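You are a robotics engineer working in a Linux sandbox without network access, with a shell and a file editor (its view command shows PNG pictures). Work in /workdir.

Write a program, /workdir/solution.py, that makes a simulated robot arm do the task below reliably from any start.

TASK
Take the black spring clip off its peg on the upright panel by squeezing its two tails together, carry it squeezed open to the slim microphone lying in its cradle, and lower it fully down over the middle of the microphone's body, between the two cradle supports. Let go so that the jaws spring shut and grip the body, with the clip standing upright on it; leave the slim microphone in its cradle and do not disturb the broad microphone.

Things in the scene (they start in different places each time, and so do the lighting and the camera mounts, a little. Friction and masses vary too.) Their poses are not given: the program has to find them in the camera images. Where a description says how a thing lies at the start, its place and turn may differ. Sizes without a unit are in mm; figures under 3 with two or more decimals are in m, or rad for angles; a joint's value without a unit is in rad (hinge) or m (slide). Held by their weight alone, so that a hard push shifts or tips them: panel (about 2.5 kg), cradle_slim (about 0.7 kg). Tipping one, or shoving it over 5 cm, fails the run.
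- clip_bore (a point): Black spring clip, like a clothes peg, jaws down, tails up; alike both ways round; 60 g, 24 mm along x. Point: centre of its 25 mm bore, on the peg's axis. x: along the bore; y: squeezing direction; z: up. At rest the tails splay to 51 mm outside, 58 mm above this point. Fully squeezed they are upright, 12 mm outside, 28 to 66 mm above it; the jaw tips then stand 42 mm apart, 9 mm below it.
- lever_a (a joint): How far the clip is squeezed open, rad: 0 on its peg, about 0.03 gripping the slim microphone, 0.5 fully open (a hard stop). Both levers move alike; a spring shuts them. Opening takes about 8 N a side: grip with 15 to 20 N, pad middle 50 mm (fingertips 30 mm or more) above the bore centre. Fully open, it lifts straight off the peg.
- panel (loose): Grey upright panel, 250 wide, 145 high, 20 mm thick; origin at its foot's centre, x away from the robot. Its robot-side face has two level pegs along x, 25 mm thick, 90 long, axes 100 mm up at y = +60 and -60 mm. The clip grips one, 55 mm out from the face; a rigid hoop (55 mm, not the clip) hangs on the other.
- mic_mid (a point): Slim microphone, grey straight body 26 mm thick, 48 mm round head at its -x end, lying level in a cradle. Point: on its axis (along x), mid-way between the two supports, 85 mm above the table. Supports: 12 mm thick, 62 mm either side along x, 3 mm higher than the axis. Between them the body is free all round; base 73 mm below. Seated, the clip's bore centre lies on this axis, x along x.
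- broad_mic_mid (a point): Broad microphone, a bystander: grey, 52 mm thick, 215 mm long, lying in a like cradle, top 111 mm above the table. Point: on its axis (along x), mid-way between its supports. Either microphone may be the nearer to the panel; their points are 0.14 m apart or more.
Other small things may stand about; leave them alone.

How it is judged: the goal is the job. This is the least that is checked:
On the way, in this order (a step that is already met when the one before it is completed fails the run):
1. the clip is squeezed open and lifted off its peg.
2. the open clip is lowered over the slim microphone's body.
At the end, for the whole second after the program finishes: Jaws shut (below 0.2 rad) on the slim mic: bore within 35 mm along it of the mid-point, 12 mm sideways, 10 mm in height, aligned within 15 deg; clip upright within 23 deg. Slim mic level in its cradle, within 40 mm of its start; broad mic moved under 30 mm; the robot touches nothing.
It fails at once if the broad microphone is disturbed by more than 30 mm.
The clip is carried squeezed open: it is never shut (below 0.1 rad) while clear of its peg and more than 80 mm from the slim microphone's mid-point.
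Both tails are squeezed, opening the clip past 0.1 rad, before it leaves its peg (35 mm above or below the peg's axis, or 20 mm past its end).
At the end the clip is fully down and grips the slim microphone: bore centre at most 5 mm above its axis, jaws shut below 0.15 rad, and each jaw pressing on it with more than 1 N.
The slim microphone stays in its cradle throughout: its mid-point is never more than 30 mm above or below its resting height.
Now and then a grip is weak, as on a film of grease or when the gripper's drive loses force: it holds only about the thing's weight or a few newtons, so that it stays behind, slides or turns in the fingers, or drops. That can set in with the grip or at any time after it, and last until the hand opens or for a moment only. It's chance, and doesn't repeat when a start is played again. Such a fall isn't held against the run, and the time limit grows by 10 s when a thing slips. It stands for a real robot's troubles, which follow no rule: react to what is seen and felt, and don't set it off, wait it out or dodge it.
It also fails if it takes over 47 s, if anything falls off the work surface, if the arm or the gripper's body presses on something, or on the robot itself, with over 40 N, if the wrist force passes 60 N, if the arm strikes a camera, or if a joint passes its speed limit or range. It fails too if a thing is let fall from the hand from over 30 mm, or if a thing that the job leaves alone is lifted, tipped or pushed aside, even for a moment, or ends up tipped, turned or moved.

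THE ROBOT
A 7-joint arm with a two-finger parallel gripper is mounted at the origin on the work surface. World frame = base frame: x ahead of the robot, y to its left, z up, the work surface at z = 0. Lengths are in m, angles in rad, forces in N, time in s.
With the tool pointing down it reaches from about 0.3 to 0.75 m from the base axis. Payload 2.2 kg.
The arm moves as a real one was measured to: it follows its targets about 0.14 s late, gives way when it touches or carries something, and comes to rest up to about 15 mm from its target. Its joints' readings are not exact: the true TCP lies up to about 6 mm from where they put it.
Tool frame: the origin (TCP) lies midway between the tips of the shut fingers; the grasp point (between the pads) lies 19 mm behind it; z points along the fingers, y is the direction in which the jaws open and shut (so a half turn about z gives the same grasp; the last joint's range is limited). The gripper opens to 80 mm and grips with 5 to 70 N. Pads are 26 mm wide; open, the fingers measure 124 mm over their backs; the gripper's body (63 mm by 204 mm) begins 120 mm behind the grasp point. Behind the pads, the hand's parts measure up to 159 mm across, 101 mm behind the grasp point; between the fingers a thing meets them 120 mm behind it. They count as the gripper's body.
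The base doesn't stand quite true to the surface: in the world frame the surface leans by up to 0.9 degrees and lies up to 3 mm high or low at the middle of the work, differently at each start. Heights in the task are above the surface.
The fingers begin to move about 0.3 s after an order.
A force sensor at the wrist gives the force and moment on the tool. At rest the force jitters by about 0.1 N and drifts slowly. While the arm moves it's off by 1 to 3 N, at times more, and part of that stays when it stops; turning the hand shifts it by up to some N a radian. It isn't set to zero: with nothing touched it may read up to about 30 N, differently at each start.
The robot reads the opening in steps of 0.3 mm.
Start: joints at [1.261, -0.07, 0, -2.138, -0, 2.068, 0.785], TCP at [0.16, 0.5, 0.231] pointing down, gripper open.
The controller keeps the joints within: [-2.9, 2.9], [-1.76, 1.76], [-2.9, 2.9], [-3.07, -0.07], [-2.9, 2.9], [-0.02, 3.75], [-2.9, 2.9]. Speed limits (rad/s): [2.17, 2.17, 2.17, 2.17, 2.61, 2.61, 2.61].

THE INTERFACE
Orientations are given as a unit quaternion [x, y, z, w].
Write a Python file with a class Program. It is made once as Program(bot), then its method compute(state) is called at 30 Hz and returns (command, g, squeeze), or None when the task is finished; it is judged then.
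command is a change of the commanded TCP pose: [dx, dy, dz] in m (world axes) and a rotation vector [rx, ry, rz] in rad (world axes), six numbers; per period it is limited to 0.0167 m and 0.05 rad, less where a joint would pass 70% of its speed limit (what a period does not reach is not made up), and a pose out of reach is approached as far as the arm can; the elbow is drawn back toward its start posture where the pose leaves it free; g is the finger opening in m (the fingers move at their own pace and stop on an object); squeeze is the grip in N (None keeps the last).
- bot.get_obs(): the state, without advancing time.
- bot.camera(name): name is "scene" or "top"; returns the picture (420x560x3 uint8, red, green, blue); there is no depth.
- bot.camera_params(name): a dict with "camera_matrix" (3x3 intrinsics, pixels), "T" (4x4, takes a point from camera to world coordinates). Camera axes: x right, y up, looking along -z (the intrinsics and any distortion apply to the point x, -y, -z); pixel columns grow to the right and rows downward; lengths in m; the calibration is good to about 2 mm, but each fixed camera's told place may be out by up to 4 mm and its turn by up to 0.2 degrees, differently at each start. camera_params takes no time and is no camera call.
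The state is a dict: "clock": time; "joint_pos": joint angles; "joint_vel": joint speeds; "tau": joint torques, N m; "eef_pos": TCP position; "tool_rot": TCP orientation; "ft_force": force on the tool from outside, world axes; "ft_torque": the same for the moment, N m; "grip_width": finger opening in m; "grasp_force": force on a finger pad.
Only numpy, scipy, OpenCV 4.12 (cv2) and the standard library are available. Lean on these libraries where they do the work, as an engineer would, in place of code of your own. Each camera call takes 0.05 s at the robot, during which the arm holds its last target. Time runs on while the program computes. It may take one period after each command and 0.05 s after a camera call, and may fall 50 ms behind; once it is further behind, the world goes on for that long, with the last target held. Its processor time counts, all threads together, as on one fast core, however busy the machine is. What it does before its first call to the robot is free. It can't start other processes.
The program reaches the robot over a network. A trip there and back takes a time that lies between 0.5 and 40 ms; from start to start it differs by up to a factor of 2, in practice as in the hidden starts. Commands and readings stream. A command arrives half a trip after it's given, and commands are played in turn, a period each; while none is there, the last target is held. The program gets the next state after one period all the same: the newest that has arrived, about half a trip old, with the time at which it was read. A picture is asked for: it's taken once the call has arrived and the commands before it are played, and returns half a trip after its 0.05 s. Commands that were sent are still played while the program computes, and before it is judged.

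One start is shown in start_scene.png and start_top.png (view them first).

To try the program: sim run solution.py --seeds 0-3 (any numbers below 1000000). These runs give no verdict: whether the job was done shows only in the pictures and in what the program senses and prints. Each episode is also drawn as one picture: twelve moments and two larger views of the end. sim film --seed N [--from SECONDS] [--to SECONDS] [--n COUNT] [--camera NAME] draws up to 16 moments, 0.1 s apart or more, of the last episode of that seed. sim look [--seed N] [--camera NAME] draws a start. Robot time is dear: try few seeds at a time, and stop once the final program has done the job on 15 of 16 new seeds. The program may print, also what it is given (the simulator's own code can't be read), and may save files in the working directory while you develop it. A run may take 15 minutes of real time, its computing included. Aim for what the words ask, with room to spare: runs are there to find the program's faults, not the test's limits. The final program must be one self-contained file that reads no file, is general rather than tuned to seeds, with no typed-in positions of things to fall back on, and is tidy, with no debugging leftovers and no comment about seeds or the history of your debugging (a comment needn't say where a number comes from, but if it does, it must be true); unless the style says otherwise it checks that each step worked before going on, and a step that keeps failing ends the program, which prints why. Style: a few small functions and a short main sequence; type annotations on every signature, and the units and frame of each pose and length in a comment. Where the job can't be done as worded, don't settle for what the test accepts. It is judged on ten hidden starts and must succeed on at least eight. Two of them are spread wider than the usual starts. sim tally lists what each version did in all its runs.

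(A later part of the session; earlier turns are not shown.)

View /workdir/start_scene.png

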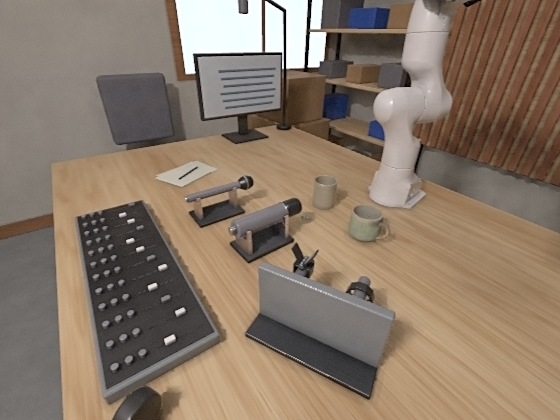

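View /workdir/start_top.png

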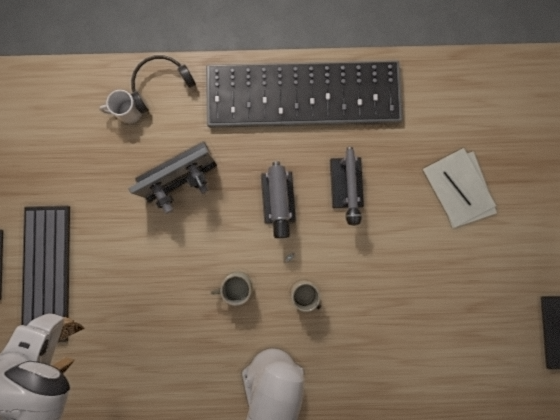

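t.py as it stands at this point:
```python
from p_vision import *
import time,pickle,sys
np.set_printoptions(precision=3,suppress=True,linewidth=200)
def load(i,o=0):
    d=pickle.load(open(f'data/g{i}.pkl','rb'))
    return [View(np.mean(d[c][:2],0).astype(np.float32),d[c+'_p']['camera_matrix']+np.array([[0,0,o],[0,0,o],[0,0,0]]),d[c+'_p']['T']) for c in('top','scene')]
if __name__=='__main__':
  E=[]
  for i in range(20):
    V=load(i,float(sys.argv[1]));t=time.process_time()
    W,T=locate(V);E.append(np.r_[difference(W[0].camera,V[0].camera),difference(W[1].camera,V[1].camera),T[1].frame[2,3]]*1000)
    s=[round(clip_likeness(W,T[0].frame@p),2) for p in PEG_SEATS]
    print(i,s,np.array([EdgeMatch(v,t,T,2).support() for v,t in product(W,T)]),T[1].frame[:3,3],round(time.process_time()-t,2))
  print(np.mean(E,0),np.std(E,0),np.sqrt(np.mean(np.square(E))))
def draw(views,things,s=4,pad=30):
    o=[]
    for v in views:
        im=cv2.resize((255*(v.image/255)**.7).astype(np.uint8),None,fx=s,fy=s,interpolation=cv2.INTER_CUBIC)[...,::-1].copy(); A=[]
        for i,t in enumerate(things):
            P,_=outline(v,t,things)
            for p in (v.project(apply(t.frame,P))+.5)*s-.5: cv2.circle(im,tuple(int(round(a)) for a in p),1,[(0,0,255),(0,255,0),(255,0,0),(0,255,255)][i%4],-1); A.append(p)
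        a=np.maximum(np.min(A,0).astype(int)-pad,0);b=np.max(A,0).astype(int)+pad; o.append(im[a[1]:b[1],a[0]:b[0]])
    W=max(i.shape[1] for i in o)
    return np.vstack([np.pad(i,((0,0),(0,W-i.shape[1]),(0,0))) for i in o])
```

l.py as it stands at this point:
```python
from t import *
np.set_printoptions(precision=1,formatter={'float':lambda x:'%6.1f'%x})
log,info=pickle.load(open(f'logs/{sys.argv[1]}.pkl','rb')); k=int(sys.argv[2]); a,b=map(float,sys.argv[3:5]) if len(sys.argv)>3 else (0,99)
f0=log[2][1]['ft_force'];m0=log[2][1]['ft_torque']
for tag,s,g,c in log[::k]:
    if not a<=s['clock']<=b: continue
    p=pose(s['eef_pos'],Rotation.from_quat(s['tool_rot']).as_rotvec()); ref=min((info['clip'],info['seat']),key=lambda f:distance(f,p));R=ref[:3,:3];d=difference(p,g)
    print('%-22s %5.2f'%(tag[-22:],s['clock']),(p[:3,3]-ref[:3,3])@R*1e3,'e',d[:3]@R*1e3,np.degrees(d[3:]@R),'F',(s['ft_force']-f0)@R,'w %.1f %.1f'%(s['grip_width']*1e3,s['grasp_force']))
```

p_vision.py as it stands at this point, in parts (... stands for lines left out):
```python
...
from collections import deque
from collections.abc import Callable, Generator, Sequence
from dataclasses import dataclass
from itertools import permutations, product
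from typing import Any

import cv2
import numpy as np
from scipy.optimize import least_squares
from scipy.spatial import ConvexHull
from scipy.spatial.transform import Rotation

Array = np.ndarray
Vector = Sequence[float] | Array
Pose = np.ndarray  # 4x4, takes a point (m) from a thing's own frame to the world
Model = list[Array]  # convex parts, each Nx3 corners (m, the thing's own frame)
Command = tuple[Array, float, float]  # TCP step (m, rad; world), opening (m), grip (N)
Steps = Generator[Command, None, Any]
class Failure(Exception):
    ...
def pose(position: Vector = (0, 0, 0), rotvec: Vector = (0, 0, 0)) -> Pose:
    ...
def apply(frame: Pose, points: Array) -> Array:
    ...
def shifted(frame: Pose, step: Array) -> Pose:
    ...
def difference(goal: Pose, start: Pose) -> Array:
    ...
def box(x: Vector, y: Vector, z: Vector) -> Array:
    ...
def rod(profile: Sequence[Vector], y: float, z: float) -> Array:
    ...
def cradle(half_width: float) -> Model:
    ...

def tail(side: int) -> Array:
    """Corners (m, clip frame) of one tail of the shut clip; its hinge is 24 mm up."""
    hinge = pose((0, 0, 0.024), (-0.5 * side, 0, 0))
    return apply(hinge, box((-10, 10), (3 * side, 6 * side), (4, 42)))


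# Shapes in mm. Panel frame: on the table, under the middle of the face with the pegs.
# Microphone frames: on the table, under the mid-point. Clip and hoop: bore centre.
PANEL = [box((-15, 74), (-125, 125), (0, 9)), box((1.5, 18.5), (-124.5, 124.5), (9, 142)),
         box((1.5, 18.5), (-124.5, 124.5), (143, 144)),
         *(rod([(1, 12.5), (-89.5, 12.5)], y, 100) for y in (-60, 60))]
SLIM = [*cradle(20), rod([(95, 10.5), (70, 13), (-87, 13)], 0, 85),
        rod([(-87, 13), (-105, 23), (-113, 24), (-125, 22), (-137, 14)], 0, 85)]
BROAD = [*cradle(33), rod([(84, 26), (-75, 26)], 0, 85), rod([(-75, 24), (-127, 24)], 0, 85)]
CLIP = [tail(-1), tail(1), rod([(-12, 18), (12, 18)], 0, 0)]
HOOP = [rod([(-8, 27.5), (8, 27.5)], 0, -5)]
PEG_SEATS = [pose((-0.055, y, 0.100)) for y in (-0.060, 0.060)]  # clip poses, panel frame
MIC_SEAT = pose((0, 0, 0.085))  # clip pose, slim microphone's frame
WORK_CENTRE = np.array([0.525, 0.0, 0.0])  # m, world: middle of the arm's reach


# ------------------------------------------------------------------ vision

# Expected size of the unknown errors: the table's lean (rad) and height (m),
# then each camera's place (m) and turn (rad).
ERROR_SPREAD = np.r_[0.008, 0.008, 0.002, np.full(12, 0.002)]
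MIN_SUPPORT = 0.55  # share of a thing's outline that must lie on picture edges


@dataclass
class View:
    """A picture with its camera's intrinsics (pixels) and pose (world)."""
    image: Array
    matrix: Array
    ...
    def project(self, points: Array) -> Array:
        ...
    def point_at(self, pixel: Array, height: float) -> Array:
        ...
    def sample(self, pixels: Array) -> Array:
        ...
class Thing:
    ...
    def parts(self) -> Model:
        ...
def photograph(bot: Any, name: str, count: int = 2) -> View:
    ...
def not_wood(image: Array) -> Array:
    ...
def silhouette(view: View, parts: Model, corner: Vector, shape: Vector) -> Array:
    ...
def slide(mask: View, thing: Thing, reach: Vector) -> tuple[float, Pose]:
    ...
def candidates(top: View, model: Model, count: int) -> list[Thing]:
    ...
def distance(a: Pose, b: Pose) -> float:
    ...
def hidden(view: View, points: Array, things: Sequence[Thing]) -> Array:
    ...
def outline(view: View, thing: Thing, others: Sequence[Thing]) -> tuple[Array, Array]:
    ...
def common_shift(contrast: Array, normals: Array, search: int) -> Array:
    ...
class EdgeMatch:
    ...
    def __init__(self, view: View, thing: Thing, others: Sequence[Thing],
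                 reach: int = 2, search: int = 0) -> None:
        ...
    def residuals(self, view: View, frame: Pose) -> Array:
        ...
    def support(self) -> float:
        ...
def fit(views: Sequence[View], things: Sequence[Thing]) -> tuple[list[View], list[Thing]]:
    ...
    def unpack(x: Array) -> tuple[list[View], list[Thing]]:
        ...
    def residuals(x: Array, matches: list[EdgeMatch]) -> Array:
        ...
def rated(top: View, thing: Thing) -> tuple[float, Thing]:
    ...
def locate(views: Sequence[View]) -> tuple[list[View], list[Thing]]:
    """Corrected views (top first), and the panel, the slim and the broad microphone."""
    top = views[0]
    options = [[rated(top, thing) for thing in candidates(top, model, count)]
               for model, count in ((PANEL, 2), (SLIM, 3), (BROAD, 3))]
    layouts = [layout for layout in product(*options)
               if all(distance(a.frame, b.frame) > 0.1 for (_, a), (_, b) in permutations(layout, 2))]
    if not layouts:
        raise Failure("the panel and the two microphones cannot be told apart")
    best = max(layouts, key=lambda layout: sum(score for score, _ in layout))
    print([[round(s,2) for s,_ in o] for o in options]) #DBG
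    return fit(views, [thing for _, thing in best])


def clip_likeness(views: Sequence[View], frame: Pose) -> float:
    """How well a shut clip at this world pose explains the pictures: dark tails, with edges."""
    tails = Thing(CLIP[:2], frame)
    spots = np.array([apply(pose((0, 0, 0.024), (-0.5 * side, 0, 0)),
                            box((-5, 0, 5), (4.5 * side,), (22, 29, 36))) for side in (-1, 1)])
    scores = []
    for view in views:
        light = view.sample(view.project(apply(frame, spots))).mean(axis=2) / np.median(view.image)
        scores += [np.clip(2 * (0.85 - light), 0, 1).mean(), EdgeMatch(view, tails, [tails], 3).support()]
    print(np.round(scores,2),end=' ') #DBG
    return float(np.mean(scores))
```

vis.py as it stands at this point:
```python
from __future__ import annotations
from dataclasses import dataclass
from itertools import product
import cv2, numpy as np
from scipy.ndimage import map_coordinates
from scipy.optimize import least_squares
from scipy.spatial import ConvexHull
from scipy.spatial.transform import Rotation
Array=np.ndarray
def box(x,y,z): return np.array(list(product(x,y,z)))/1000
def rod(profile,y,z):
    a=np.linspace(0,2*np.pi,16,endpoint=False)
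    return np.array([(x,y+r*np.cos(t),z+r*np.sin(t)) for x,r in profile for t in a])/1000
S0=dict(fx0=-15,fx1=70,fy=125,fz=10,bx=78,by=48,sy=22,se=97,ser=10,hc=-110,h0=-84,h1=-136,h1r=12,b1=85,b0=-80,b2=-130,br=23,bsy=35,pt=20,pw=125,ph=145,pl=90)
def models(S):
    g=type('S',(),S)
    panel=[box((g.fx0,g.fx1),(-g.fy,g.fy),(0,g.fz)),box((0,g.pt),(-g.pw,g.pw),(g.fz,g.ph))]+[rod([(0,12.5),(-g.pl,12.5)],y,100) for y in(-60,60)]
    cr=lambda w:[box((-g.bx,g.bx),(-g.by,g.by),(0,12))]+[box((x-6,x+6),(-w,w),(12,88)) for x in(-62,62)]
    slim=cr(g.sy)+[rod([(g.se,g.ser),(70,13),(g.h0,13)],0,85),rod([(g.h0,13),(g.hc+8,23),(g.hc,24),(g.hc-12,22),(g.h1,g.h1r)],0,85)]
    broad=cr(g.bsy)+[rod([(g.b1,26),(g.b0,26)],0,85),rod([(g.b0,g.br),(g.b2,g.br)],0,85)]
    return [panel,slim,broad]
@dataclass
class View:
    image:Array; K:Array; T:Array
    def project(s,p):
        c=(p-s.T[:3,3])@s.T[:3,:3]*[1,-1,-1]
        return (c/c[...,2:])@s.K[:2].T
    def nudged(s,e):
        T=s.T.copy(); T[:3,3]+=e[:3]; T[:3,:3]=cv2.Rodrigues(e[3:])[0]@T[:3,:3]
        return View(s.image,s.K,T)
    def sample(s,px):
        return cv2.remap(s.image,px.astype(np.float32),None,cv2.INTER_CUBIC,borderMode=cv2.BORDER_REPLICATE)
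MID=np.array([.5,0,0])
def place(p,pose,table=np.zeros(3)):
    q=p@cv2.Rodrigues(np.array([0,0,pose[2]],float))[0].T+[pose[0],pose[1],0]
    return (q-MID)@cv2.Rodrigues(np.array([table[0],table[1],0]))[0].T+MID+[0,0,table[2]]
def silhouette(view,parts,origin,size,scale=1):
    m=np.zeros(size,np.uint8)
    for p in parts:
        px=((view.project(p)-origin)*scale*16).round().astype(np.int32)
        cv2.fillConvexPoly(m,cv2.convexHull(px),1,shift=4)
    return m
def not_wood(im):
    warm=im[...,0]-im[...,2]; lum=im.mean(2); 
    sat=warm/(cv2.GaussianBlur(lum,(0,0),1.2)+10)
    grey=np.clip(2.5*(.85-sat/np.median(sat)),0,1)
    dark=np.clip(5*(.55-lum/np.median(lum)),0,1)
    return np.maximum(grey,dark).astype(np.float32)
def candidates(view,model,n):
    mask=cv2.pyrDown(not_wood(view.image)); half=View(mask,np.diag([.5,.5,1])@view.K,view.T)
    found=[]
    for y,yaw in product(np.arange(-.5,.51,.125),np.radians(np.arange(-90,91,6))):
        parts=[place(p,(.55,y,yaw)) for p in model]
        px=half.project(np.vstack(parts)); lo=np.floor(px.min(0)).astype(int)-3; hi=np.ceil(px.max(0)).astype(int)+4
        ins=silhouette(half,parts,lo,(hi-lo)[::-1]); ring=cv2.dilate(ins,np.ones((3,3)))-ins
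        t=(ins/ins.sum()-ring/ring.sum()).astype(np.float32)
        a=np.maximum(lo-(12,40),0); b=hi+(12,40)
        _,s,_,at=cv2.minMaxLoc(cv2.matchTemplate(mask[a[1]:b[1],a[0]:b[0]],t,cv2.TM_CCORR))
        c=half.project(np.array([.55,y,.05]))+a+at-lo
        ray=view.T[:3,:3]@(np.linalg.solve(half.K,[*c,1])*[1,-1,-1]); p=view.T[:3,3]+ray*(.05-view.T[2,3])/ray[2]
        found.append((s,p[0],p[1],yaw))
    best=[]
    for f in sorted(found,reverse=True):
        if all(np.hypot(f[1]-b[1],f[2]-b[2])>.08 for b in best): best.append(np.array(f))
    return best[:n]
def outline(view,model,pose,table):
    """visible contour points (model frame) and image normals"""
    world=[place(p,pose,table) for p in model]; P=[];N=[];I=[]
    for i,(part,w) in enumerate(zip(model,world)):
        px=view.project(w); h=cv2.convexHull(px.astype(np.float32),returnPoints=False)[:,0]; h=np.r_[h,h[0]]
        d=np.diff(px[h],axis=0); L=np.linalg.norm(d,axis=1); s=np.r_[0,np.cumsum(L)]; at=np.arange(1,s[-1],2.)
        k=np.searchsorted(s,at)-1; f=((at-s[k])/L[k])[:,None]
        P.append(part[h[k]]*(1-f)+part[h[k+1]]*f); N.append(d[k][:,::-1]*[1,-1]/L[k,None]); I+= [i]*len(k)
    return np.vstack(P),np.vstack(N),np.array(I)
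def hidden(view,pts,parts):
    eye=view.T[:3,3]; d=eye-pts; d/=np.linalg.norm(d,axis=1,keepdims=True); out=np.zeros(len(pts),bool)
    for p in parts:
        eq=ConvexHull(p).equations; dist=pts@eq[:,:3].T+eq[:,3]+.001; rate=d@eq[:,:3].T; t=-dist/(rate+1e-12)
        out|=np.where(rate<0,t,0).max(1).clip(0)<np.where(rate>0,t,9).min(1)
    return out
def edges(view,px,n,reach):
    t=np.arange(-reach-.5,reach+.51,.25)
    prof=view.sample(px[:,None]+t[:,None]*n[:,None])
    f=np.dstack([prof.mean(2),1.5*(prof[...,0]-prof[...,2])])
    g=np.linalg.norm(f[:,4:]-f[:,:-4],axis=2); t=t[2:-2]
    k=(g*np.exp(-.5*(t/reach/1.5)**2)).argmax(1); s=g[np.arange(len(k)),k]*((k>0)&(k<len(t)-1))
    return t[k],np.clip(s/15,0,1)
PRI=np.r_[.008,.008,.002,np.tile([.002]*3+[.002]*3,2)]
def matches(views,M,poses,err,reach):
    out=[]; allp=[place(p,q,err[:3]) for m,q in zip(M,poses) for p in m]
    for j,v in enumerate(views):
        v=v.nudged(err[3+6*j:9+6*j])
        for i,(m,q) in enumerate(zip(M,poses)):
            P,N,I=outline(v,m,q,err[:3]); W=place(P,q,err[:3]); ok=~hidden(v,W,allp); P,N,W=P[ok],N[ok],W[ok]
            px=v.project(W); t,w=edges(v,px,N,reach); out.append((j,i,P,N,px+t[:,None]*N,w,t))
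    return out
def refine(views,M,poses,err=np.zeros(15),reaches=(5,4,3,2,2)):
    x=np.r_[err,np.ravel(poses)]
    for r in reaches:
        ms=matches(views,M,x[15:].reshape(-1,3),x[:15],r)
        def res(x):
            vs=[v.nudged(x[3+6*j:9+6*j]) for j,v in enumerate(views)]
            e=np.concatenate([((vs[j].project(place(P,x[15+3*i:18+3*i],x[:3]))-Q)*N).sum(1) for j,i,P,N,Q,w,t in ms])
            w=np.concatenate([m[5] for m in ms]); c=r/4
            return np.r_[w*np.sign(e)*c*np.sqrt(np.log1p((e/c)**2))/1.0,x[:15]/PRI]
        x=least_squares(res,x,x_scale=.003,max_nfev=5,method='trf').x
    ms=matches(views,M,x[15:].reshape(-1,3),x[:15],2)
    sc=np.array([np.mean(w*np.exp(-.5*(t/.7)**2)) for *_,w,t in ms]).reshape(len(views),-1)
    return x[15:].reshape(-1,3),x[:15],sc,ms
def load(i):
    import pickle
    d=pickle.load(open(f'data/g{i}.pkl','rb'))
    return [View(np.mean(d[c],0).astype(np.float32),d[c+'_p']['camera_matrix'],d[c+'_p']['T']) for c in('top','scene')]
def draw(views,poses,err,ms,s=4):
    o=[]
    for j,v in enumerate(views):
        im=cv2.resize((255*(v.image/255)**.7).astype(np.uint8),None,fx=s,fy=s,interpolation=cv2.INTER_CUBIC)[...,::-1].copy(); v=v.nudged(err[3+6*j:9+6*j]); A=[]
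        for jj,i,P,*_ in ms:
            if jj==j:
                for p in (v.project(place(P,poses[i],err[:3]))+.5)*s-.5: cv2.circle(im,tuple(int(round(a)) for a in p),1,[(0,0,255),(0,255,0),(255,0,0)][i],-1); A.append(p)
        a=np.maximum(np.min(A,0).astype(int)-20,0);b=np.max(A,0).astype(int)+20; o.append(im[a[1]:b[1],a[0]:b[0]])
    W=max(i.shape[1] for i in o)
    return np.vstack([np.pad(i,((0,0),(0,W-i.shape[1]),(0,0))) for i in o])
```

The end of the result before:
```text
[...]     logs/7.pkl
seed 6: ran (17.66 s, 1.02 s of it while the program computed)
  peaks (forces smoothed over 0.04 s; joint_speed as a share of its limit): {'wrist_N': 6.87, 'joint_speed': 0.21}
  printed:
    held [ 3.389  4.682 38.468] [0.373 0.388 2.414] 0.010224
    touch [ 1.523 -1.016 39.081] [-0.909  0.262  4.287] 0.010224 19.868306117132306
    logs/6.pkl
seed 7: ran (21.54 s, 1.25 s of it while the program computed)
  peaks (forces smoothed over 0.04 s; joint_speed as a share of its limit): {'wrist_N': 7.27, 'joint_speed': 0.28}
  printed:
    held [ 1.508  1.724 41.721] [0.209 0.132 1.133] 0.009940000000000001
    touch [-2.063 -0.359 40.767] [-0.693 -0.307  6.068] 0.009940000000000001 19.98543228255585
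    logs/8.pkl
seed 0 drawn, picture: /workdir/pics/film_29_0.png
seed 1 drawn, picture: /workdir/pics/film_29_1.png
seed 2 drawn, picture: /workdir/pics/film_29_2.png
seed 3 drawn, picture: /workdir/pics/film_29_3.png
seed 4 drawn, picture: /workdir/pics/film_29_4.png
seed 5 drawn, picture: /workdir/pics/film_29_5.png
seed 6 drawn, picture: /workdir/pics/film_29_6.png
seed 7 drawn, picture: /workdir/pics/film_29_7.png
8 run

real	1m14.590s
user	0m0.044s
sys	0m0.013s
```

```bash
cd /workdir; cat > v.py <<'E'
from t import *
cols=[]
for n in sys.argv[1:]:
    log,info=pickle.load(open(f'logs/{n}.pkl','rb')); r=[]
    mk=lambda p:View(p[2],*info['V'][p[0]=='scene'][1:])
    for k,p in enumerate(info['pics'][2:4]+info['pics'][-2:]):
        v=mk(p); c=v.project(apply(p[1],np.array([0,0,.02])) if k<2 else apply(info['seat'],np.array([0,0,.02])))
        x=cv2.getRectSubPix(v.image.astype(np.uint8),(60,60),tuple(c.round())); r.append(cv2.resize((255*(x/255)**.7).astype(np.uint8),None,fx=4,fy=4,interpolation=cv2.INTER_CUBIC))
    cols.append(np.vstack(r)); print(n,clip_likeness([mk(p) for p in info['pics'][-2:]],info['seat']),clip_likeness([mk(p) for p in info['pics'][:2]],info['seat']))
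cv2.imwrite('pics/a.png',np.hstack(cols)[...,::-1])
E
python3 v.py 1 4 3 2 5 7 6 8; python3 l.py 3 3 4.5 9.5
```

View /workdir/pics/a.png

```text
[0.94 0.45 0.63 0.37] [0.56 0.13 0.59 0.26] 1 0.5971148797782151 0.38587006970175397
[0.85 0.18 0.8  0.58] [0.33 0.16 0.   0.05] 4 0.6013381144523333 0.1351195672735467
[0.72 0.34 0.6  0.48] [0.82 0.22 0.94 0.23] 3 0.5348396330571193 0.5502929103839604
[0.98 0.36 0.76 0.44] [0.85 0.07 0.   0.17] 2 0.6339900147861743 0.272961176367818
[0.9  0.33 0.4  0.31] [0.51 0.21 0.56 0.15] 5 0.4874553557077772 0.3536436950637386
[1.   0.33 0.89 0.62] [0.68 0.11 0.2  0.23] 7 0.7107114069572636 0.30580873926149454
[0.92 0.38 0.82 0.55] [0.77 0.07 0.   0.2 ] 6 0.6659117118686377 0.2604524422937863
[0.76 0.29 0.51 0.38] [0.26 0.21 0.   0.23] 8 0.4846355462841013 0.1770088974059432
move                    4.57 [   1.2    0.5   46.4] e [   1.2    0.5    9.0] [  -0.3    0.3   -0.5] F [   0.4   -0.0   -0.2] w 80.1 0.0
move                    4.67 [   0.7    0.4   39.0] e [   0.7    0.4    4.9] [  -0.3    0.3   -0.5] F [   0.1   -0.2    0.0] w 80.1 0.0
move                    4.77 [   0.3    0.3   34.1] e [   0.3    0.3    1.1] [  -0.2    0.3   -0.6] F [   0.3   -0.1   -0.5] w 80.1 0.0
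settle/hold             4.87 [   0.0    0.3   31.9] e [   0.0    0.3   -1.1] [  -0.2    0.2   -0.6] F [   0.1   -0.3   -0.2] w 80.1 0.0
settle/hold             4.97 [   0.1    0.5   31.5] e [   0.1    0.5   -1.5] [  -0.1    0.2   -0.6] F [  -0.0   -0.4    0.2] w 80.1 0.0
hold                    5.07 [   0.5    0.8   31.5] e [   0.5    0.8   -1.5] [   0.0    0.2   -0.6] F [  -0.1   -0.3   -0.0] w 80.1 0.0
hold                    5.17 [   0.6    1.0   31.5] e [   0.6    1.0   -1.5] [   0.1    0.2   -0.6] F [  -0.0   -0.4   -0.1] w 80.1 0.0
hold                    5.27 [   0.6    1.3   31.4] e [   0.6    1.3   -1.6] [   0.2    0.2   -0.6] F [   0.0   -0.5    0.1] w 80.1 0.0
hold                    5.37 [   0.6    1.5   31.3] e [   0.6    1.5   -1.7] [   0.2    0.2   -0.6] F [  -0.2   -0.1    0.1] w 80.1 0.0
move                    5.47 [   0.5    1.8   31.3] e [   0.5    1.8   -1.8] [   0.3    0.2   -0.6] F [  -0.2   -0.2    0.2] w 73.8 0.0
move                    5.57 [   0.5    2.0   31.2] e [   0.5    2.0   -3.0] [   0.3    0.2   -0.6] F [  -0.2   -0.2    0.2] w 64.2 0.0
move                    5.67 [   0.6    1.6   31.2] e [   0.6    1.6   -5.0] [   0.4    0.2   -0.6] F [  -0.3   -1.9    1.9] w 54.2 0.9
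move                    5.77 [   1.3    0.5   31.8] e [   1.3    0.5   -5.8] [   0.4    0.2   -0.7] F [  -1.5   -0.5    8.1] w 44.6 6.8
hold                    5.87 [   2.1    2.2   35.1] e [   2.1    2.2   -2.9] [   0.6   -0.1   -0.6] F [  -0.7   -0.9    3.1] w 34.4 4.8
hold                    5.97 [   2.3    3.8   37.0] e [   2.3    3.8   -1.0] [   0.8   -0.3   -0.4] F [  -1.1    0.0    4.0] w 24.4 5.5
hold                    6.07 [   2.3    4.6   37.8] e [   2.3    4.6   -0.2] [   0.8   -0.3   -0.4] F [  -0.3   -0.3    1.5] w 14.5 7.5
hold                    6.17 [   2.2    4.7   37.7] e [   2.2    4.7   -0.3] [   0.9   -0.3   -0.4] F [   0.3   -0.0    1.3] w 10.2 19.9
move                    6.27 [   2.2    4.7   37.7] e [   2.2    4.7   -0.7] [   0.9   -0.3   -0.4] F [   0.4   -0.0    1.7] w 10.2 19.9
move                    6.37 [   2.2    4.7   37.6] e [   2.2    4.7   -5.9] [   0.9   -0.3   -0.3] F [   0.4    0.4    2.1] w 10.2 19.9
move                    6.47 [   2.1    4.6   37.8] e [   2.1    4.6  -16.3] [   0.8   -0.3   -0.2] F [   0.4    0.5    0.4] w 10.2 19.9
move                    6.57 [   0.1    3.0   39.2] e [   0.1    3.0  -28.8] [   0.5    0.0   -0.0] F [   0.1   -0.2   -1.9] w 10.2 19.9
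move                    6.67 [  -1.7    1.1   45.9] e [  -1.7    1.1  -37.0] [   0.3    0.4    0.1] F [  -0.6   -0.7   -2.5] w 10.2 19.9
move                    6.77 [  -1.9    0.3   59.5] e [  -1.9    0.3  -36.5] [   0.2    0.5    0.2] F [   0.9   -0.2   -1.7] w 10.2 19.9
move                    6.87 [  -1.4    0.3   77.1] e [  -1.4    0.3  -27.7] [   0.3    0.4    0.3] F [   0.5   -0.2    0.0] w 10.2 19.9
move                    6.97 [  -1.0    0.5   94.1] e [  -1.0    0.5  -13.9] [   0.4    0.2    0.4] F [   0.2   -0.5    0.2] w 10.2 19.9
hold                    7.07 [  -1.0    0.6  105.8] e [  -1.0    0.6   -2.2] [   0.5   -0.1    0.5] F [  -0.2   -0.2    0.4] w 10.2 19.9
move                    7.22 [  -1.3    0.5  110.4] e [  -1.2    3.2    2.4] [   0.5   -0.2    0.7] F [  -0.1    0.0   -1.0] w 10.2 19.9
move                    7.33 [  -1.5   -0.5  110.3] e [  -1.1   10.4    2.3] [   0.4   -0.1    1.0] F [  -0.6    0.4   -0.5] w 10.2 19.9
move                    7.42 [  -0.9   -4.3  110.2] e [   0.2   20.0    2.2] [   0.3   -0.1    1.3] F [  -0.5    0.1   -0.9] w 10.2 19.9
move                    7.53 [   0.9  -12.4  109.9] e [   2.7   29.8    1.9] [   0.2   -0.0    1.4] F [   0.4    0.8    0.2] w 10.2 19.9
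move                    7.62 [   2.8  -26.2  108.5] e [   5.6   38.0    0.5] [  -0.0    0.1    1.3] F [   0.1    0.7   -0.4] w 10.2 19.9
move                    7.72 [   3.7  -46.2  106.7] e [   7.6   43.3   -1.3] [  -0.2    0.4    1.4] F [  -0.2    0.3   -1.7] w 10.2 19.9
move                    7.83 [   3.2  -71.5  105.7] e [   8.3   45.9   -2.3] [  -0.3    0.7    1.6] F [  -0.6   -0.1   -0.2] w 10.2 19.9
move                    7.92 [   1.4 -100.2  106.1] e [   7.7   46.5   -1.9] [  -0.3    0.8    1.7] F [  -0.6    0.1   -0.2] w 10.2 19.9
move                    8.03 [  -1.0 -130.5  107.3] e [   6.7   46.0   -0.7] [  -0.3    0.8    1.8] F [  -0.3    0.1   -0.2] w 10.2 19.9
move                    8.12 [  -3.8 -161.2  108.5] e [   5.1   44.6    0.5] [  -0.2    0.7    1.8] F [   0.3   -0.0    0.6] w 10.2 19.9
move                    8.22 [ -24.3  129.8  124.3] e [  -6.8   41.8    1.3] [  -0.3    0.5    1.8] F [  -0.4   -0.9   -0.4] w 10.2 19.9
move                    8.32 [ -20.4  101.0  124.5] e [  -7.8   38.0    1.5] [  -0.3    0.3    1.7] F [  -0.2   -0.4   -0.5] w 10.2 19.9
move                    8.43 [ -16.8   74.4  124.7] e [  -8.6   33.0    1.7] [  -0.3    0.2    1.6] F [   0.9   -1.2   -0.7] w 10.2 19.9
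move                    8.53 [ -14.3   50.7  125.2] e [  -9.6   26.9    2.2] [  -0.3    0.1    1.4] F [   0.7   -1.1   -0.5] w 10.2 19.9
move                    8.62 [ -13.0   30.7  125.7] e [ -10.8   20.0    2.7] [  -0.4   -0.1    1.1] F [   0.2   -1.0   -1.1] w 10.2 19.9
move                    8.72 [ -12.4   15.2  126.0] e [ -11.8   12.5    3.0] [  -0.4   -0.2    0.8] F [   1.0   -1.0   -1.5] w 10.2 19.9
move                    8.82 [ -12.1    4.6  126.2] e [ -12.1    4.6    3.2] [  -0.4   -0.2    0.5] F [  -0.1   -1.1   -0.5] w 10.2 19.9
move                    8.93 [ -11.7   -1.4  126.0] e [ -11.7   -1.4    5.5] [  -0.4   -0.3    0.2] F [  -0.1   -0.9   -0.8] w 10.2 19.9
move                    9.03 [ -10.4   -3.2  125.3] e [ -10.4   -3.2   11.3] [  -0.5   -0.3    0.1] F [  -0.5   -0.9   -0.3] w 10.2 19.9
move                    9.12 [  -8.4   -2.3  122.2] e [  -8.4   -2.3   17.5] [  -0.6   -0.3    0.2] F [   0.2   -0.9   -0.1] w 10.2 19.9
move                    9.22 [  -5.9   -0.5  115.9] e [  -5.9   -0.5   20.9] [  -0.5   -0.3    0.2] F [   0.3   -0.3   -0.9] w 10.2 19.9
move                    9.32 [  -3.3    0.5  107.0] e [  -3.3    0.5   19.8] [  -0.5   -0.2    0.2] F [   0.3   -0.0   -0.2] w 10.2 19.9
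move                    9.43 [  -0.9    0.5   97.2] e [  -0.9    0.5   14.0] [  -0.5   -0.1    0.2] F [   0.2    0.1   -0.3] w 10.2 19.9
```

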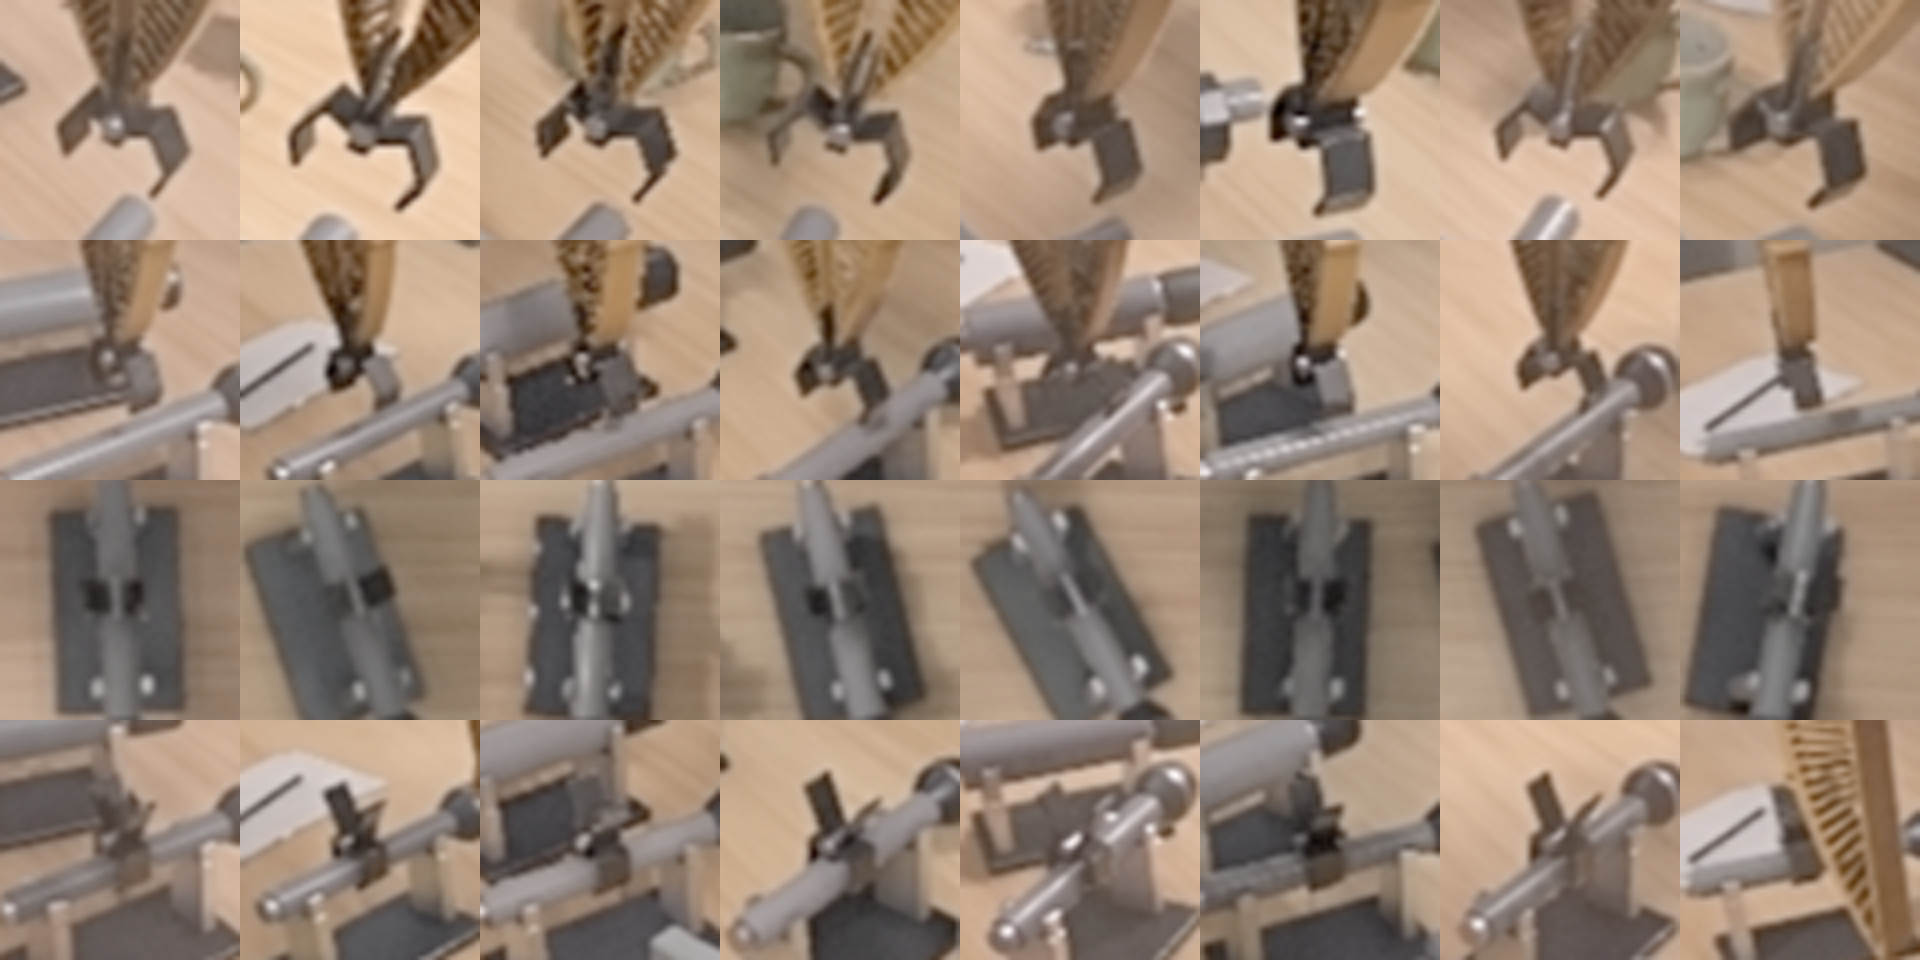

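```bash
cd /workdir; python3 - <<'E'
s=open('p_vision.py').read()
s=s[:s.index('def clip_likeness')]
s=''.join(l for l in s.splitlines(True) if '#DBG' not in l and not l.startswith('HOOP'))
a=s.index('def tail(');b=s.index('# Shapes in mm')
s=s[:a]+'''def tails(x: Vector, y: Vector, z: Vector) -> Model:
    """A grid (mm from the hinge, z along the tail) on each shut tail, in m, clip frame."""
    return [apply(pose((0, 0, 0.024), (-0.5 * side, 0, 0)), box(x, y, z) * (1, side, 1))
            for side in (-1, 1)]


'''+s[b:]
s=s.replace("CLIP = [tail(-1), tail(1), rod([(-12, 18), (12, 18)], 0, 0)]\n","TAILS = tails((-10, 10), (3, 6), (4, 42))\nTAIL_SPOTS = np.array(tails((-5, 0, 5), (4.5,), (22, 29, 36)))\n").replace("Clip and hoop: bore centre.","Clip frame: its bore centre.")
s=s.replace("""    return fit(views, [thing for _, thing in best])
""","""    views, things = fit(views, [thing for _, thing in best])
    for name, thing in zip(("panel", "slim microphone"), things):
        if EdgeMatch(views[0], thing, things).support() < MIN_SUPPORT:
            raise Failure(f"the {name} is not recognised in the pictures")
    return views, things
""").replace("MIN_SUPPORT = 0.55  # share of a thing's outline that must lie on picture edges\n","""MIN_SUPPORT = 0.45  # share of a thing's outline that must lie on picture edges
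MIN_LIKENESS = 0.47  # clip_likeness below which a peg counts as having no clip
""")
s+='''def clip_likeness(views: Sequence[View], clip: Pose) -> float:
    """0..1: how dark and how sharply outlined the tails of a clip at this world pose are."""
    scores = []
    for view in views:
        light = view.sample(view.project(apply(clip, TAIL_SPOTS))).mean(axis=2)
        darkness = np.clip(2 * (0.85 - light / np.median(view.image[::10, ::10])), 0, 1)
        scores += [darkness.mean(), EdgeMatch(view, Thing(TAILS, clip), []).support()]
    return float(np.mean(scores))


def likeliest(views: Sequence[View], seats: Sequence[Pose], shifts: Vector) -> Pose:
    """Best world pose of a clip near a seat: shifted along (m) and rolled about its axis."""
    options = [(seat @ pose((shift, 0, 0), (roll, 0, 0)), 2 * abs(shift) + 0.15 * abs(roll))
               for seat, shift, roll in product(seats, shifts, np.linspace(-0.6, 0.6, 13))]
    return max(options, key=lambda option: clip_likeness(views, option[0]) - option[1])[0]


class Scene:
    """What both cameras show while the arm is out of the way; all poses in the world frame."""

    def __init__(self, bot: Any) -> None:
        self.views, (panel, slim, _) = locate([photograph(bot, "top"), photograph(bot, "scene")])
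        self.pegs = [panel.frame @ seat for seat in PEG_SEATS]
        self.table = slim.frame  # its z = 0 is the work surface
        self.seat = slim.frame @ MIC_SEAT

    def clip_on_peg(self) -> Pose | None:
        """The clip's pose, if it is on one of the pegs."""
        clip = likeliest(self.views, self.pegs, np.linspace(-0.02, 0.02, 9))
        return clip if clip_likeness(self.views, clip) > MIN_LIKENESS else None

    def clip_on_microphone(self) -> Pose | None:
        """The clip's pose, if it shows as a dark band across the slim microphone's body."""
        top, along = self.views[0], np.arange(-50, 51, 2)  # mm from the mid-point
        lines = np.array([box(along, (y,), (10,)) for y in (-7, 0, 7)])
        light = top.sample(top.project(apply(self.seat, lines))).mean(axis=2)
        light = cv2.blur(light / np.median(light, axis=1, keepdims=True), (9, 1))
        band = np.sort(light, axis=0)[:2].mean(axis=0)  # the bright hinge may cover one line
        print('band',band.min(),along[band.argmin()]) #DBG
        if band.min() > 0.8:
            return None
        return likeliest(self.views, [self.seat], along[band.argmin()] / 1000 + np.r_[-3, 0, 3] / 1000)

    def free_spot(self, near: Pose) -> Array:
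        """The point (m) of the table closest to `near` with 70 mm of bare wood all round."""
        top = self.views[0]
        bare = cv2.medianBlur((not_wood(top.image) < 0.3).astype(np.uint8), 3)
        room = cv2.distanceTransform(bare, cv2.DIST_L2, 5) * top.camera[2, 3] / top.matrix[0, 0]
        spots = apply(self.table, box(range(-600, 601, 10), range(-600, 601, 10), (0,)))
        spots = spots[np.abs(np.linalg.norm(spots, axis=1) - WORK_CENTRE[0]) < 0.17]
        spots = spots[map_coordinates(room, top.project(spots).T[::-1], order=1) > 0.070]
        if len(spots) == 0:
            raise Failure("there is no room on the table to renew the grip")
        return spots[np.argmin(np.linalg.norm(spots - near[:3, 3], axis=1))]
'''
s=s.replace("from scipy.optimize","from scipy.ndimage import map_coordinates\nfrom scipy.optimize")
open('p_vision.py','w').write(s)

m=open('p_motion.py').read()
a=m.index('SIDEWAYS=');b=m.index('class Program')
m=m[:a]+'''SIDEWAYS = 0.06 * np.array([1, 1, 0, 1, 1, 1])  # trim gains that leave the height compliant
GRIP_HEIGHT = 0.034  # m, fingertips above the bore centre as the fingers close
TAIL_RISE = 0.005  # m, allowance for the tails' tips rising as they are squeezed upright
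TRAVEL_HEIGHT = 0.215  # m, world z of the TCP at which a held clip clears the panel
JAWS_SHUT, JAWS_OPEN = 0.017, 0.010  # m, from the bore centre down to the jaws' tips
TOUCH = 3.0  # N upward on the tool
TRIES = 3


class Slip(Exception):
    """The fingers no longer hold the clip fully open."""


def hand_over(clip: Pose, height: float) -> Pose:
    """TCP pose (world), fingers astride the tails, `height` (m) above a clip's bore centre."""
    return clip @ pose((0, 0, height), (np.pi, 0, 0))


def height_over(frame: Pose, tcp: Pose) -> float:
    """Height (m) of a TCP pose along the z axis of `frame`; both poses in the world."""
    return float((tcp[:3, 3] - frame[:3, 3]) @ frame[:3, 2])


def raised(tcp: Pose) -> Pose:
    """A TCP pose (world) drawn back along the fingers to the travel height."""
    return tcp @ pose((0, 0, (TRAVEL_HEIGHT - tcp[2, 3]) / tcp[2, 2]))


def is_empty(arm: Arm) -> bool:
    """Whether the fingers have shut on nothing."""
    return arm.width < 0.005


def is_firm(arm: Arm) -> bool:
    """Whether the fingers press the tails (12 mm) together."""
    return not is_empty(arm) and arm.width < 0.015


def watched(arm: Arm, steps: Steps) -> Steps:
    """Run `steps`, raising Slip as soon as the clip is not held fully open."""
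    for command in steps:
        yield command
        if not is_firm(arm):
            raise Slip


def open_hand(arm: Arm, width: float = OPEN) -> Steps:
    """Open the fingers to `width` (m)."""
    arm.opening, arm.squeeze = width, SQUEEZE
    if not (yield from arm.hold(2.0, until=lambda: arm.width > width - 0.003)):
        raise Failure("the fingers do not open")


def squeeze_tails(arm: Arm, rise: float) -> Steps:
    """Squeeze the resting clip open, the hand giving way upward by `rise` (m)."""
    start, width = arm.goal, arm.opening
    for _ in range(TRIES):
        arm.opening = 0.0
        yield from arm.hold(0.3)
        yield from arm.move(start @ pose((0, 0, -rise)), gain=SIDEWAYS)
        yield from arm.hold(1.0, SIDEWAYS, lambda: is_firm(arm))
        yield from arm.hold(0.2, SIDEWAYS)
        if is_firm(arm) and arm.pad_force > 0.6 * SQUEEZE:
            return
        print("The clip did not open fully; gripping again.")
        yield from open_hand(arm, width)
        yield from arm.move(start)
        yield from arm.settle(0.002)
    raise Failure("the clip cannot be squeezed open")


def take(arm: Arm, clip: Pose) -> Steps:
    """Grip the clip at this world pose; returns the TCP's height (m) over its bore centre."""
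    yield from arm.move(raised(hand_over(clip, GRIP_HEIGHT)))
    yield from arm.move(hand_over(clip, 0.080), 0.1)
    yield from arm.settle(0.006)
    yield from arm.move(hand_over(clip, GRIP_HEIGHT), 0.07, 0.08)
    yield from arm.settle(0.002)
    yield from squeeze_tails(arm, TAIL_RISE)
    return height_over(clip, arm.tcp)


def carry(arm: Arm, goal: Pose) -> Steps:
    """Go up, across and down to a TCP pose (world)."""
    yield from arm.move(raised(arm.goal), 0.15)
    yield from arm.move(raised(goal))
    yield from arm.move(goal, 0.12, SIDEWAYS)


def touch_down(arm: Arm, frame: Pose, lowest: float) -> Steps:
    """Descend until something bears the clip, or the TCP is `lowest` (m) above `frame`."""
    yield from arm.hold(0.25, SIDEWAYS)
    free = arm.force[2]
    while height_over(frame, arm.tcp) > lowest and height_over(frame, arm.goal) > lowest - 0.025:
        yield arm.step(arm.goal @ pose((0, 0, 0.03 * PERIOD)), SIDEWAYS)
        if arm.force[2] - free > TOUCH:
            yield from arm.hold(0.25)
            if arm.force[2] - free > 0.7 * TOUCH:
                return


def lower_onto(arm: Arm, seat: Pose, held: float) -> Steps:
    """Bring the clip, gripped `held` (m) above its bore centre, fully down on `seat` (world).

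    Stopping high means a jaw stands on the body, so both sides are tried. If all three
    stop high the clip has slid down in the fingers, and the lowest stop is the seat.
    """
    def attempt(side: float, height: float) -> Steps:
        target = hand_over(seat @ pose((0, side, 0)), height)
        if stops:
            yield from arm.move(arm.goal @ pose((0, 0, height_over(seat, arm.goal) - height)), 0.1)
            yield from arm.move(target, gain=SIDEWAYS)
        else:
            yield from carry(arm, target)
        yield from touch_down(arm, seat, held - 0.012)
        stops[side] = height_over(seat, arm.tcp)
        print('stop',side,held,stops[side]) #DBG

    stops: dict[float, float] = {}  # m: sideways offset -> TCP height over the seat
    for side in (0.0, 0.011, -0.011):
        yield from attempt(side, held + 0.045)
        if stops[side] < held + 0.006:
            return
    if min(stops.values()) < stops[side] - 0.004 or stops[0.0] < stops[side] + 0.004:
        yield from attempt(min(stops, key=lambda y: stops[y] + 0.4 * abs(y)), held + 0.045)


def regrip_on_table(arm: Arm, scene: Scene) -> Steps:
    """Stand the clip on the table, between barely parted fingers, and grip it afresh.

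    Returns the TCP's new height (m) over the bore centre.
    """
    spot = scene.seat.copy()
    spot[:3, 3] = scene.free_spot(arm.tcp)
    yield from carry(arm, hand_over(spot, JAWS_SHUT + GRIP_HEIGHT + 0.035))
    yield from touch_down(arm, spot, JAWS_SHUT + GRIP_HEIGHT)
    print('table',height_over(spot,arm.tcp),arm.width) #DBG
    if is_empty(arm):
        raise Failure("the clip fell on the way to the table")
    yield from open_hand(arm, 0.060)
    yield from arm.move(hand_over(spot, JAWS_SHUT + GRIP_HEIGHT))
    yield from arm.settle(0.003)
    yield from squeeze_tails(arm, 0.0)
    return height_over(spot, arm.tcp) - JAWS_OPEN


def deliver(arm: Arm, scene: Scene, clip: Pose, held: float) -> Steps:
    """Move the clip from `clip` (world) to the seat, gripped `held` (m) above its bore centre.

    Ends early if the clip is lost, or if its jaws have closed round the peg or the body.
    """
    for _ in range(TRIES):
        try:
            yield from watched(arm, lower_onto(arm, scene.seat, held))
            return
        except Slip:
            print("The grip gave way; squeezing harder.")
        arm.squeeze = 1.5 * SQUEEZE
        yield arm.step(arm.recent[LAG // 2])
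        yield from arm.hold(0.8, until=lambda: is_empty(arm))
        rests = (hand_over(rest, held) for rest in (clip, scene.seat))
        if is_firm(arm):
            continue
        if is_empty(arm) or any(distance(arm.tcp, rest) < 0.010 for rest in rests):
            return
        print("The grip stays weak; renewing it on the table.")
        held = yield from regrip_on_table(arm, scene)
    raise Failure("the grip keeps giving way")


def withdraw(arm: Arm, home: Pose) -> Steps:
    """Let go, and move out of the cameras' way to the TCP pose `home` (world)."""
    yield from open_hand(arm)
    yield from arm.move(raised(arm.goal), 0.15)
    yield from arm.move(home, 0.4)


def is_seated(clip: Pose, seat: Pose) -> bool:
    """Whether a clip stands upright at the middle of the body; both poses in the world."""
    return distance(clip, seat) < 0.025 and np.linalg.norm(difference(clip, seat)[3:]) < 0.25


def job(bot: Any, arm: Arm) -> Steps:
    """Look, take the clip, deliver it and let go, until it is seen to be seated."""
    home = arm.tcp
    scene = Scene(bot)
    clip = scene.clip_on_peg()
    INFO.update(V=[(v.image,v.matrix,v.camera) for v in scene.views],clip=clip,seat=scene.seat) #DBG
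    for _ in range(TRIES):
        if clip is None:
            raise Failure("the clip is neither on a peg nor on the slim microphone")
        held = yield from take(arm, clip)
        yield from deliver(arm, scene, clip, held)
        yield from withdraw(arm, home)
        scene = Scene(bot)
        clip = scene.clip_on_microphone()
        if clip is not None: print('final',difference(clip,scene.seat),'mic moved',distance(scene.seat,INFO['seat'])) #DBG
        if clip is None:
            clip = scene.clip_on_peg()
        elif is_seated(clip, scene.seat):
            print("The clip stands on the slim microphone.")
            return
    raise Failure("the clip does not stay seated on the slim microphone")


'''+m[b:]
open('p_motion.py','w').write(m)
E
cat > t3.py <<'E'
from t import *
import p_vision as pv
def sc(V):
    it=iter(V); pv.photograph=lambda *a:next(it); return Scene(None)
def rep(s):
    for p in s.pegs:
        c=likeliest(s.views,[p],np.linspace(-.02,.02,9)); d=np.linalg.inv(p)@c; print('%.2f (%3.0f %4.1f)'%(clip_likeness(s.views,c),d[0,3]*1e3,d[2,1]),end='  ')
    c=s.clip_on_microphone()
    if c is not None: d=np.linalg.inv(s.seat)@c;print('      mic',round(d[0,3]*1e3),round(d[2,1],2))
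for i in range(20):
    s=sc(load(i)); print(i,s.free_spot(s.seat),end=' '); rep(s)
for i,n in enumerate([1,4,3,2,5,7,6,8]):
    log,info=pickle.load(open(f'logs/{n}.pkl','rb')); rep(sc([View(p[2],v.matrix,v.camera) for p,v in zip(info['pics'][-2:],load(i))]))
E
OMP_NUM_THREADS=1 python3 t3.py
```

```text
0 [0.527 0.072 0.002] 0.75 (  0 -0.0)  0.38 (-10  0.3)  band 0.98390853 46
1 [ 0.558 -0.414 -0.002] 0.52 ( -5  0.2)  0.79 (  0 -0.0)  band 0.8844869 -50
2 [ 0.566 -0.119 -0.001] 0.40 ( -5  0.1)  0.70 (  0  0.0)  band 0.96369636 -50
3 [ 0.52   0.082 -0.001] 0.40 ( 20 -0.0)  0.64 (  0 -0.0)  band 0.9673339 50
4 [0.549 0.006 0.   ] 0.81 ( -0 -0.0)  0.39 ( -5  0.3)  band 0.9773512 46
5 [ 0.557 -0.007 -0.001] 0.38 ( -5  0.2)  0.61 (  0 -0.0)  band 0.98092645 -50
6 [ 0.53  -0.119  0.001] 0.57 (-10  0.1)  0.67 (  0 -0.0)  band 0.9514849 42
7 [ 0.588 -0.22  -0.002] 0.78 (  0 -0.0)  0.42 ( -0  0.4)  band 0.9847295 -20
8 [ 0.657 -0.068 -0.001] 0.76 ( -0  0.0)  0.38 (  0  0.2)  band 0.9564266 40
9 [ 0.519 -0.452  0.   ] 0.70 ( -0 -0.0)  0.37 ( -5  0.3)  band 0.9479898 -48
10 [ 0.548 -0.317 -0.001] 0.81 ( -0  0.0)  0.38 ( -5  0.2)  band 0.9702778 32
11 [ 0.617 -0.115 -0.001] 0.59 (  0  0.0)  0.40 ( -5  0.3)  band 0.9855633 36
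12 [ 0.429 -0.259 -0.   ] 0.83 (  0 -0.0)  0.37 (  0  0.4)  band 0.93454933 26
13 [0.568 0.026 0.   ] 0.37 (  0  0.3)  0.62 (  0  0.0)  band 0.9751998 -38
14 [ 0.389 -0.466 -0.008] 0.79 (  0 -0.0)  0.35 (  0  0.3)  band 0.9702443 -46
15 [ 0.476 -0.394  0.   ] 0.33 ( 20 -0.0)  0.67 (  0 -0.0)  band 0.97503 -26
16 [ 0.538 -0.017 -0.001] 0.81 (  0 -0.0)  0.36 ( -0 -0.4)  band 0.97335994 50
17 [ 0.367 -0.136 -0.002] 0.64 (  0  0.0)  0.39 ( -5  0.2)  band 0.97180235 -46
18 [ 0.48  -0.262 -0.003] 0.70 ( -0  0.0)  0.35 ( 20  0.2)  band 0.9616709 50
19 [ 0.52  -0.204 -0.002] 0.38 ( -0  0.2)  0.66 (  0 -0.0)  band 0.97884095 -50
0.34 ( 20  0.1)  0.29 ( 20  0.1)  band 0.43590838 0
      mic 0 -0.1
Traceback (most recent call last):
  File "/workdir/t3.py", line 13, in <module>
    log,info=pickle.load(open(f'logs/{n}.pkl','rb')); rep(sc([View(p[2],v.matrix,v.camera) for p,v in zip(info['pics'][-2:],load(i))]))
                                                          ~~^^^^^^^^^^^^^^^^^^^^^^^^^^^^^^^^^^^^^^^^^^^^^^^^^^^^^^^^^^^^^^^^^^^^^^^^^^
  File "/workdir/t3.py", line 4, in sc
    it=iter(V); pv.photograph=lambda *a:next(it); return Scene(None)
                                                         ~~~~~^^^^^^
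  File "/workdir/p_vision.py", line 341, in __init__
    self.views, (panel, slim, _) = locate([photograph(bot, "top"), photograph(bot, "scene")])
                                   ~~~~~~^^^^^^^^^^^^^^^^^^^^^^^^^^^^^^^^^^^^^^^^^^^^^^^^^^^^
  File "/workdir/p_vision.py", line 316, in locate
    raise Failure(f"the {name} is not recognised in the pictures")
p_vision.Failure: the panel is not recognised in the pictures
```

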